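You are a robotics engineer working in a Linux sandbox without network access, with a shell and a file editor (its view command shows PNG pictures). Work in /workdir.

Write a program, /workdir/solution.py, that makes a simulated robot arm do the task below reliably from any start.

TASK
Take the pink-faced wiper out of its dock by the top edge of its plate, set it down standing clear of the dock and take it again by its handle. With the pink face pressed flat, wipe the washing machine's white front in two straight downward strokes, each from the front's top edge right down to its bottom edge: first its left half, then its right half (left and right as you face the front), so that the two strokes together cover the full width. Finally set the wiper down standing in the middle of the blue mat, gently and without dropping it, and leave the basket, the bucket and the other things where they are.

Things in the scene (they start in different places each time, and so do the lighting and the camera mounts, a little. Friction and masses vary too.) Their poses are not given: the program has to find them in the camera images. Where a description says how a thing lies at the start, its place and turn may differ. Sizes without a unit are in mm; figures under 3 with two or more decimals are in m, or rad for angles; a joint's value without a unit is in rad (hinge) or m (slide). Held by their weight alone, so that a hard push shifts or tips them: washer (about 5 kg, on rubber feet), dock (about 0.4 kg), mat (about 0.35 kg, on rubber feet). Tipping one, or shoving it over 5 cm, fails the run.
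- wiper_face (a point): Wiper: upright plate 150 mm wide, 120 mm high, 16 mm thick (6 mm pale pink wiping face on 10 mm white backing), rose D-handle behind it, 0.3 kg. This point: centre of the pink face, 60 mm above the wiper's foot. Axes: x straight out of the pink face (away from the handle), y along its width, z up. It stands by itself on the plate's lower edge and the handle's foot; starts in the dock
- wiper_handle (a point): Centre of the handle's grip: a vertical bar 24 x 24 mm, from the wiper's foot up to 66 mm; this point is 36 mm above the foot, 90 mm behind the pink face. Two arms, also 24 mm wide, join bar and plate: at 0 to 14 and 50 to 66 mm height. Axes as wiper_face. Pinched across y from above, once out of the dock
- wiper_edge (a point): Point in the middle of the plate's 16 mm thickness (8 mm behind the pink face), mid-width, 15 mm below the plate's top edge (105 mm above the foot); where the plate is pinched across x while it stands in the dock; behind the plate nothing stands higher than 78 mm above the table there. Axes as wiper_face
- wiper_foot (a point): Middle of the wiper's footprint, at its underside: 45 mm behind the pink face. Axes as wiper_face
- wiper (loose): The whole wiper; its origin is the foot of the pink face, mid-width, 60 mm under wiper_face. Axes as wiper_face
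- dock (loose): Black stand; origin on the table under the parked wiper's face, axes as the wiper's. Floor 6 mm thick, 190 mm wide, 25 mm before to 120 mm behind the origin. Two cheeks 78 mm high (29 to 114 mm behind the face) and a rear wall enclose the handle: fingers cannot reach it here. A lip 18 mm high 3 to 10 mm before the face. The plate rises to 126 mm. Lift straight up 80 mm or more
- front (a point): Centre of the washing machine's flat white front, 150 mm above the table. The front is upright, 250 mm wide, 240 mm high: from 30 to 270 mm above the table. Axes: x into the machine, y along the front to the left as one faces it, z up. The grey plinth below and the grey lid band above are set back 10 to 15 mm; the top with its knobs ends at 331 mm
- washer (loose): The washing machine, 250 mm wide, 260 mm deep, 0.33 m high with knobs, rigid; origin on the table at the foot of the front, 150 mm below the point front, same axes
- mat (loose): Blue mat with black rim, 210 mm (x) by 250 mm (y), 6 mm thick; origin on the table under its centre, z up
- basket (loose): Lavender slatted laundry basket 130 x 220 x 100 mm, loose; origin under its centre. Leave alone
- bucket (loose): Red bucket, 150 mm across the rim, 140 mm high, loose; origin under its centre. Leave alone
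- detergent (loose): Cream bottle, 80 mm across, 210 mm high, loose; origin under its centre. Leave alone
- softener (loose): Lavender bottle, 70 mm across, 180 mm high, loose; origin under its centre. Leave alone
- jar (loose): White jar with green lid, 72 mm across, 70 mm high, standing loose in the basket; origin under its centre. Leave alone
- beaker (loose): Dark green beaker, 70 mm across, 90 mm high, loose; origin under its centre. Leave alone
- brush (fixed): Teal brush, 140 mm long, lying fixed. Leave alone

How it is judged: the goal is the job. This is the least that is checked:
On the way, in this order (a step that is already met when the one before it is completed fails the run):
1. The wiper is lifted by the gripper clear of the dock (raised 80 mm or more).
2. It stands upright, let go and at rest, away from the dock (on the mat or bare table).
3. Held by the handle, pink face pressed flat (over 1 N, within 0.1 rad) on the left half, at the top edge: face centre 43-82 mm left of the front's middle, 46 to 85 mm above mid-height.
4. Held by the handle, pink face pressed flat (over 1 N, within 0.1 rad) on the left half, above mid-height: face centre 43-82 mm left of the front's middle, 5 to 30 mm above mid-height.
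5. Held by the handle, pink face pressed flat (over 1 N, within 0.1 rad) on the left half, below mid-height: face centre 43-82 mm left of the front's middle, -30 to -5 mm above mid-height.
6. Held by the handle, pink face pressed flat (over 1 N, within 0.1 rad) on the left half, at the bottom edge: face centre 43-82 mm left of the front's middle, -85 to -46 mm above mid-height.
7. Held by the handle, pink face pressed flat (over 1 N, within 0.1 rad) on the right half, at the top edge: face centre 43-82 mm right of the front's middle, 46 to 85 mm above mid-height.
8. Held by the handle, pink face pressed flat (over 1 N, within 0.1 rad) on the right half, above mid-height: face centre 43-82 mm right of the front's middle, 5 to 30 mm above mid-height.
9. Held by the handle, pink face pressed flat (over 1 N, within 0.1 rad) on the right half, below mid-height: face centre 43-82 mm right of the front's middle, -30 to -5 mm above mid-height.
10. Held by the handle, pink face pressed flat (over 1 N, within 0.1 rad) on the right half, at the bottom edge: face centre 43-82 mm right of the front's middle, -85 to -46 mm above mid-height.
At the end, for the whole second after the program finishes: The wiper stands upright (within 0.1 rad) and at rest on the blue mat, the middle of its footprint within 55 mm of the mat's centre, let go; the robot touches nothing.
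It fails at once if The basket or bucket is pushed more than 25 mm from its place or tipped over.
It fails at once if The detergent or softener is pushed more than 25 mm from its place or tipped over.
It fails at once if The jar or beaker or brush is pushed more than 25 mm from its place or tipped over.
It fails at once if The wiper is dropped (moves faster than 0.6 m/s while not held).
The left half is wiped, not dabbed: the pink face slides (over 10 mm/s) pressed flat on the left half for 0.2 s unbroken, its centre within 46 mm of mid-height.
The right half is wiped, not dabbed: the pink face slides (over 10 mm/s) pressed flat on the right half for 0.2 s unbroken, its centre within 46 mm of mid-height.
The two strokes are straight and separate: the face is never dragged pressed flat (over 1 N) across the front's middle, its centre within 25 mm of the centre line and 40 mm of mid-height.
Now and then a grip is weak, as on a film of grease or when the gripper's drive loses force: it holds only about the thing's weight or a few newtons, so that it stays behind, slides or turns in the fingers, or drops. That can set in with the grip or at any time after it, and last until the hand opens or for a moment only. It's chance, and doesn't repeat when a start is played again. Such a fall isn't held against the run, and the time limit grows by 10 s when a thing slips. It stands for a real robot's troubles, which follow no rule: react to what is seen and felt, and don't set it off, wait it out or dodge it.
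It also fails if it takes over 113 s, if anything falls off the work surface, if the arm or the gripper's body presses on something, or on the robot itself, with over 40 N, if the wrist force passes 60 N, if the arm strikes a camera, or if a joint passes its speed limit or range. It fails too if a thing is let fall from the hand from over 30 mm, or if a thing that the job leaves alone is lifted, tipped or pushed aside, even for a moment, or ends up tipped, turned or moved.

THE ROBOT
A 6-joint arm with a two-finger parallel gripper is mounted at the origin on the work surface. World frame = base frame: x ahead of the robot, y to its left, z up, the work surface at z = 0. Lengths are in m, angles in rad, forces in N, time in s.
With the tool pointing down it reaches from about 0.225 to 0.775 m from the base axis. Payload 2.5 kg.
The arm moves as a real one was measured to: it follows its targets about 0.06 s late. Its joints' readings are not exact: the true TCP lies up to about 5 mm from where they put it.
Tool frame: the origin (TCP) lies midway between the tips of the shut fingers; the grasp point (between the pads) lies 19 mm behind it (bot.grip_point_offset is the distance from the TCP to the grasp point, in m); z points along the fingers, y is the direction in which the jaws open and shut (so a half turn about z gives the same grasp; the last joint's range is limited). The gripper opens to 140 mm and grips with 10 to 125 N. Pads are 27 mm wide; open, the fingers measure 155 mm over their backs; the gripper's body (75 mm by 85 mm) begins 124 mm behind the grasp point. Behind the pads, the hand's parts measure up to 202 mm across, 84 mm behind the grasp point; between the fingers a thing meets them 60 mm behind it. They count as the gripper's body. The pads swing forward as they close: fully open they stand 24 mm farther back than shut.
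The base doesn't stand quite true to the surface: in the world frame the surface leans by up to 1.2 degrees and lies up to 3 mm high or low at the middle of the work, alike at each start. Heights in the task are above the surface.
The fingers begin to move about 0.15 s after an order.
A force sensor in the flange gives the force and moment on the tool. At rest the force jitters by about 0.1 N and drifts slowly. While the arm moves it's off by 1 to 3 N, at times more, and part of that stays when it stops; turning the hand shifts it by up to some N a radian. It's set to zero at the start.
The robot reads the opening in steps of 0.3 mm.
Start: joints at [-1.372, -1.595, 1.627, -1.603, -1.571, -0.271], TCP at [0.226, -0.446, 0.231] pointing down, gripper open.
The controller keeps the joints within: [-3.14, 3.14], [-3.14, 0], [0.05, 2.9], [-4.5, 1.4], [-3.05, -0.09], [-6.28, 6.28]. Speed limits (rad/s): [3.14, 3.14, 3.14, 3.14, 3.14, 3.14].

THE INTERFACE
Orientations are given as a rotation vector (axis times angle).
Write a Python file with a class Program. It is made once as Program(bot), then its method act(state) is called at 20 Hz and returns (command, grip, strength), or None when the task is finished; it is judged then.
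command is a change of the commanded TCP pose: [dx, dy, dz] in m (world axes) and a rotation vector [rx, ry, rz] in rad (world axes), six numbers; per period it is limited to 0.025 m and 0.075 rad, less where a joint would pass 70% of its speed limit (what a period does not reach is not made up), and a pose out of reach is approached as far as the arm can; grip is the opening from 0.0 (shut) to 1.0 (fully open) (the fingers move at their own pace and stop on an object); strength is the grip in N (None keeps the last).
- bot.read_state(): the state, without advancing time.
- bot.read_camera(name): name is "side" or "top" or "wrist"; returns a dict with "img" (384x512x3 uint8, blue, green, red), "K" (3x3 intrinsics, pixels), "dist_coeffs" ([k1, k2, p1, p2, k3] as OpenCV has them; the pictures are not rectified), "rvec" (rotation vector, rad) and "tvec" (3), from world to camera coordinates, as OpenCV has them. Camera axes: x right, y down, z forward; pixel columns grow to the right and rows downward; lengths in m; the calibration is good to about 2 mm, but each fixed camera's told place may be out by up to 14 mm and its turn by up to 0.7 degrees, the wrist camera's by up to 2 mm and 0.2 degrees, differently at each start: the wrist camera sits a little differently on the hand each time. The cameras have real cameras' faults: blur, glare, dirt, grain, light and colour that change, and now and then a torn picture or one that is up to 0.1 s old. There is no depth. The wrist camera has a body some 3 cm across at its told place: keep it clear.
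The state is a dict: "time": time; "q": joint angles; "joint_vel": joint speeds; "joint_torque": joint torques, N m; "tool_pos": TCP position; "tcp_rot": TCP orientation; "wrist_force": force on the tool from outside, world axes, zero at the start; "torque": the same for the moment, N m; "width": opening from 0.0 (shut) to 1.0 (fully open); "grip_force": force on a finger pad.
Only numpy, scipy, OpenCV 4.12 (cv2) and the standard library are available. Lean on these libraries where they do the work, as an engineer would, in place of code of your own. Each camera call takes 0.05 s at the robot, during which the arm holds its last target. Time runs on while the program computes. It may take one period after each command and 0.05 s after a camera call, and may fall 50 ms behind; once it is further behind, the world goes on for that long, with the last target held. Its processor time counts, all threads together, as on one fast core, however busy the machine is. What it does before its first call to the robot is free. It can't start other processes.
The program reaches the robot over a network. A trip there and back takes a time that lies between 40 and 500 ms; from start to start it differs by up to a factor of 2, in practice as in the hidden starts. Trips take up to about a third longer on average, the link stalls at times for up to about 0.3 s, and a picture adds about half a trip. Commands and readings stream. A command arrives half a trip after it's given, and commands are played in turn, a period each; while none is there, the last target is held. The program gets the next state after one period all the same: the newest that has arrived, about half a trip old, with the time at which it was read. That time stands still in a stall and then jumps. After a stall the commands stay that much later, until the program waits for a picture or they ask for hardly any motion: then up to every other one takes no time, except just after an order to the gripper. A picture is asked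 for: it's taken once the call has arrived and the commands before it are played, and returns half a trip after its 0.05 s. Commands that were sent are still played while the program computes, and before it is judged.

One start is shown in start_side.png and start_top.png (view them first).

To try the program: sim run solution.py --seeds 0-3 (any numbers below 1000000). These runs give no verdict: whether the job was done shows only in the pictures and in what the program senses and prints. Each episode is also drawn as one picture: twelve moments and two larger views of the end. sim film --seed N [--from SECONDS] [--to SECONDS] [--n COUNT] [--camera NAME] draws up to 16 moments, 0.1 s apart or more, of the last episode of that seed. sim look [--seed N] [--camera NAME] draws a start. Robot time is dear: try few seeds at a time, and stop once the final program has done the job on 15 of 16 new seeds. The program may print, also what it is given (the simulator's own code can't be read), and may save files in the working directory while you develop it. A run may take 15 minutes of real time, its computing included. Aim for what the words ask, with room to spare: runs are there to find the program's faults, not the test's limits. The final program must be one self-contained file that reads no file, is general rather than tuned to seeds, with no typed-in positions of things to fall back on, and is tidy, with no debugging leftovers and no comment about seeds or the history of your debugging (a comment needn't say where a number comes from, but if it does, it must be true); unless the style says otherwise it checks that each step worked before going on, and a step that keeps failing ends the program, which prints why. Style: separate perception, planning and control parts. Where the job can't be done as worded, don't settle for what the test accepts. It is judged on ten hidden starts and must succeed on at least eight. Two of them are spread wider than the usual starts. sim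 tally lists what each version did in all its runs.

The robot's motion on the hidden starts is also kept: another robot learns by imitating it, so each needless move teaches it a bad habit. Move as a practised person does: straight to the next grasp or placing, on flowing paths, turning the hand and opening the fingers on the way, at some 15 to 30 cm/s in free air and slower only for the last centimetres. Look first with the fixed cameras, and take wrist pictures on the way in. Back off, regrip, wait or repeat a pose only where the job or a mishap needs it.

View /workdir/start_side.png

View /workdir/start_top.png

```bash
cd /workdir; ls -la; sim --help; sim run --help; sim look --help; sim film --help; nproc; python3 -c "import sys;print(sys.version)"
```

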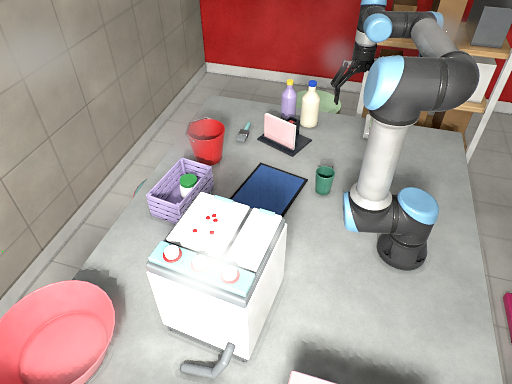

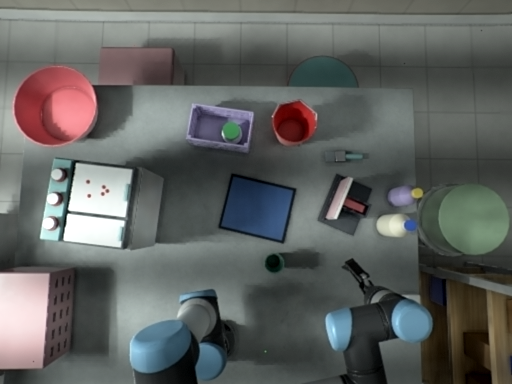

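```text
total 508
drwxr-xr-x  3 agent agent   4096 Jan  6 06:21 .
drwxr-xr-x 23 root  root    4096 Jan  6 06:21 ..
drwxr-xr-x  2 agent agent   4096 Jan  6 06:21 pics
-rw-r--r--  1 agent agent 282469 Jan  1  1970 start_side.png
-rw-r--r--  1 agent agent 223956 Jan  1  1970 start_top.png
usage: sim [-h] {run,look,film,tally} ...

positional arguments:
  {run,look,film,tally}

options:
  -h, --help            show this help message and exit
usage: sim run [-h] [--seeds SEEDS] [--film] program

positional arguments:
  program

options:
  -h, --help     show this help message and exit
  --seeds SEEDS
  --film
usage: sim look [-h] [--seed SEED] [--camera CAMERA]

options:
  -h, --help       show this help message and exit
  --seed SEED
  --camera CAMERA
usage: sim film [-h] [--seed SEED] [--from START] [--to STOP] [--n N]
                [--camera CAMERA]

options:
  -h, --help       show this help message and exit
  --seed SEED
  --from START
  --to STOP
  --n N
  --camera CAMERA
4
3.13.15 (main, Aug  5 2026, 12:25:43) [GCC 15.3.0]
```

```bash
cd /workdir; for s in 1 2 3; do sim look --seed $s; done; sim look --seed 1 --camera wrist; ls -la pics; python3 -c "import cv2,scipy,numpy;print(cv2.__version__,scipy.__version__,numpy.__version__)"; pip list 2>/dev/null; sim tally
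```

```text
picture: /workdir/pics/look_1.png
picture: /workdir/pics/look_2.png
picture: /workdir/pics/look_3.png
picture: /workdir/pics/look_4.png
total 1152
drwxr-xr-x 2 agent agent   4096 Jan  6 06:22 .
drwxr-xr-x 3 agent agent   4096 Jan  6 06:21 ..
-rw-r--r-- 1 agent agent 295764 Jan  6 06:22 look_1.png
-rw-r--r-- 1 agent agent 294682 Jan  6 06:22 look_2.png
-rw-r--r-- 1 agent agent 319569 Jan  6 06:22 look_3.png
-rw-r--r-- 1 agent agent 251641 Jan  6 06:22 look_4.png
4.12.0 1.16.1 2.3.5
no runs yet
```

View /workdir/pics/look_1.png

View /workdir/pics/look_2.png

View /workdir/pics/look_3.png

View /workdir/pics/look_4.png

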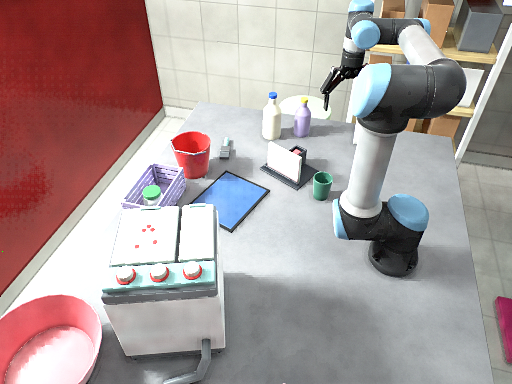

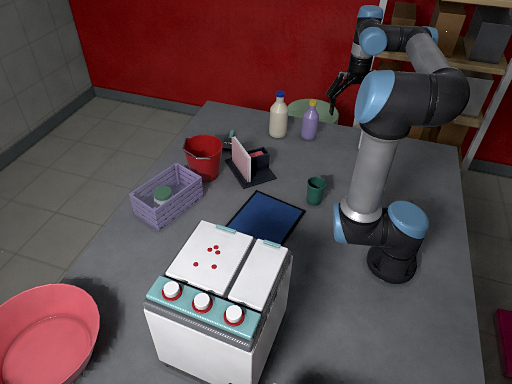

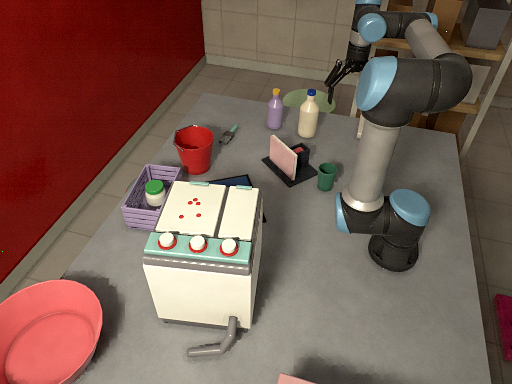

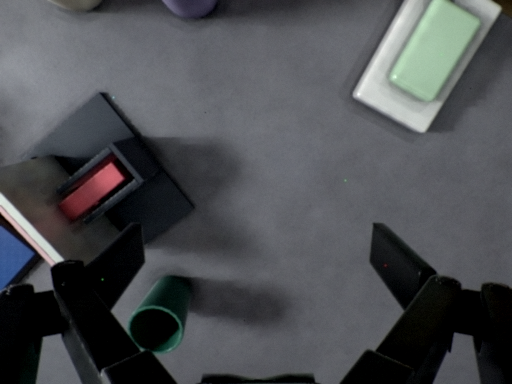

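```bash
cd /workdir; mkdir -p dev data; cat > dev/probe.py <<'E'
import numpy as np, pickle, time, os
class Program:
    def __init__(s, bot):
        s.bot=bot
        print([a for a in dir(bot) if not a.startswith('_')], bot.grip_point_offset)
        d={'state':bot.read_state()}
        print(d['state'])
        for n in ('top','side','wrist'):
            d[n]=bot.read_camera(n); print(n, bot.read_state()['time'])
        i=len([f for f in os.listdir('data') if f.startswith('p')])
        pickle.dump(d,open('data/p%d_%d.pkl'%(i,os.getpid()),'wb'))
        for n in ('top','side','wrist'): print({k:v for k,v in d[n].items() if k!='img'})
    def act(s,st):
        print(st['time'])
        return None
E
time sim run dev/probe.py --seeds 0-1; ls data pics
```

```text
seed 0: ran (2.33 s)
  peaks (forces smoothed over 0.04 s; joint_speed as a share of its limit): {'wrist_N': 0.03, 'joint_speed': 0.0}
  printed:
    ['MotionError', 'grip_point_offset', 'read_camera', 'read_state'] 0.0188
    {'time': 0.0, 'q': array([-1.372308, -1.5945  ,  1.627212, -1.6035  , -1.5708  , -0.27132 ]), 'joint_vel': array([ 0.00179572, -0.00127555, -0.00373855, -0.00124129, -0.00335061,
            0.00016869]), 'joint_torque': array([ 1.15481670e-01, -2.29522953e+01, -2.36675413e+01, -2.66461143e+00,
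            1.04260409e-03,  1.90512963e-02]), 'tool_pos': array([ 0.22635585, -0.44583333,  0.23119296]), 'tcp_rot': array([-2.67747020e+00,  1.64339135e+00,  1.31316111e-05]), 'wrist_force': array([0., 0., 0.]), 'torque': array([-5.66847797e-05, -7.97572960e-04,  4.82460178e-04]), 'grip_force': 0.0, 'width': 1.0001}
    top 0.2417
    side 0.6083
    wrist 0.9167
    {'K': array([[351.616,   0.   , 255.5  ],
           [  0.   , 351.616, 191.5  ],
           [  0.   ,   0.   ,   1.   ]]), 'dist_coeffs': array([-0.05,  0.06,  0.  ,  0.  ,  0.  ]), 'rvec': array([ 2.18140744, -2.16904371,  0.11084305]), 'tvec': array([-0.14503684,  0.51893643,  1.26884634])}
    {'K': array([[391.672,   0.   , 253.028],
           [  0.   , 391.672, 173.652],
           [  0.   ,   0.   ,   1.   ]]), 'dist_coeffs': array([0., 0., 0., 0., 0.]), 'rvec': array([ 0.40998279, -2.71999085,  1.23935927]), 'tvec': array([0.44318103, 0.25938343, 1.24006425])}
    {'K': array([[345.92,   0.  , 256.3 ],
           [  0.  , 345.76, 191.82],
           [  0.  ,   0.  ,   1.  ]]), 'dist_coeffs': array([-0.028 ,  0.0185,  0.    ,  0.    ,  0.    ]), 'rvec': array([-0.71361597,  2.9795252 ,  0.36613225]), 'tvec': array([0.00143598, 0.45370531, 0.58337293])}
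    0.9167
seed 1: ran (2.09 s)
  peaks (forces smoothed over 0.04 s; joint_speed as a share of its limit): {'wrist_N': 0.03, 'joint_speed': 0.0}
  printed:
    ['MotionError', 'grip_point_offset', 'read_camera', 'read_state'] 0.0188
    {'time': 0.0, 'q': array([-1.372296, -1.5945  ,  1.6272  , -1.6035  , -1.5708  , -0.271296]), 'joint_vel': array([-0.00077079,  0.00053366, -0.00319116,  0.0001489 ,  0.0037912 ,
            0.00340704]), 'joint_torque': array([  0.12579444, -23.01465656, -23.64400401,  -2.65754894,
             0.05359418,   0.04431476]), 'tool_pos': array([ 0.22636204, -0.44583481,  0.23119886]), 'tcp_rot': array([ 2.67745898e+00, -1.64340658e+00, -2.96933372e-07]), 'wrist_force': array([0., 0., 0.]), 'torque': array([0.00924432, 0.00616253, 0.00348336]), 'grip_force': 0.0, 'width': 1.0001}
    top 0.1917
    side 0.4417
    wrist 0.7
    {'K': array([[351.616,   0.   , 255.5  ],
           [  0.   , 351.616, 191.5  ],
           [  0.   ,   0.   ,   1.   ]]), 'dist_coeffs': array([-0.05,  0.06,  0.  ,  0.  ,  0.  ]), 'rvec': array([ 2.19958149, -2.16502429,  0.13680471]), 'tvec': array([-0.15064033,  0.50959155,  1.24087004])}
    {'K': array([[391.672,   0.   , 253.028],
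           [  0.   , 391.672, 173.652],
           [  0.   ,   0.   ,   1.   ]]), 'dist_coeffs': array([0., 0., 0., 0., 0.]), 'rvec': array([ 0.3695302 , -2.73062989,  1.25707575]), 'tvec': array([0.43478703, 0.26324498, 1.24007476])}
    {'K': array([[345.92,   0.  , 256.3 ],
           [  0.  , 345.76, 191.82],
           [  0.  ,   0.  ,   1.  ]]), 'dist_coeffs': array([-0.028 ,  0.0185,  0.    ,  0.    ,  0.    ]), 'rvec': array([-0.71361627,  2.97952641,  0.36613192]), 'tvec': array([0.00143432, 0.45370558, 0.58337218])}
    0.7
2 run
data:
p0_1126.pkl
p1_1124.pkl

pics:
look_1.png
look_2.png
look_3.png
look_4.png

real	0m9.266s
user	0m0.054s
sys	0m0.013s
```

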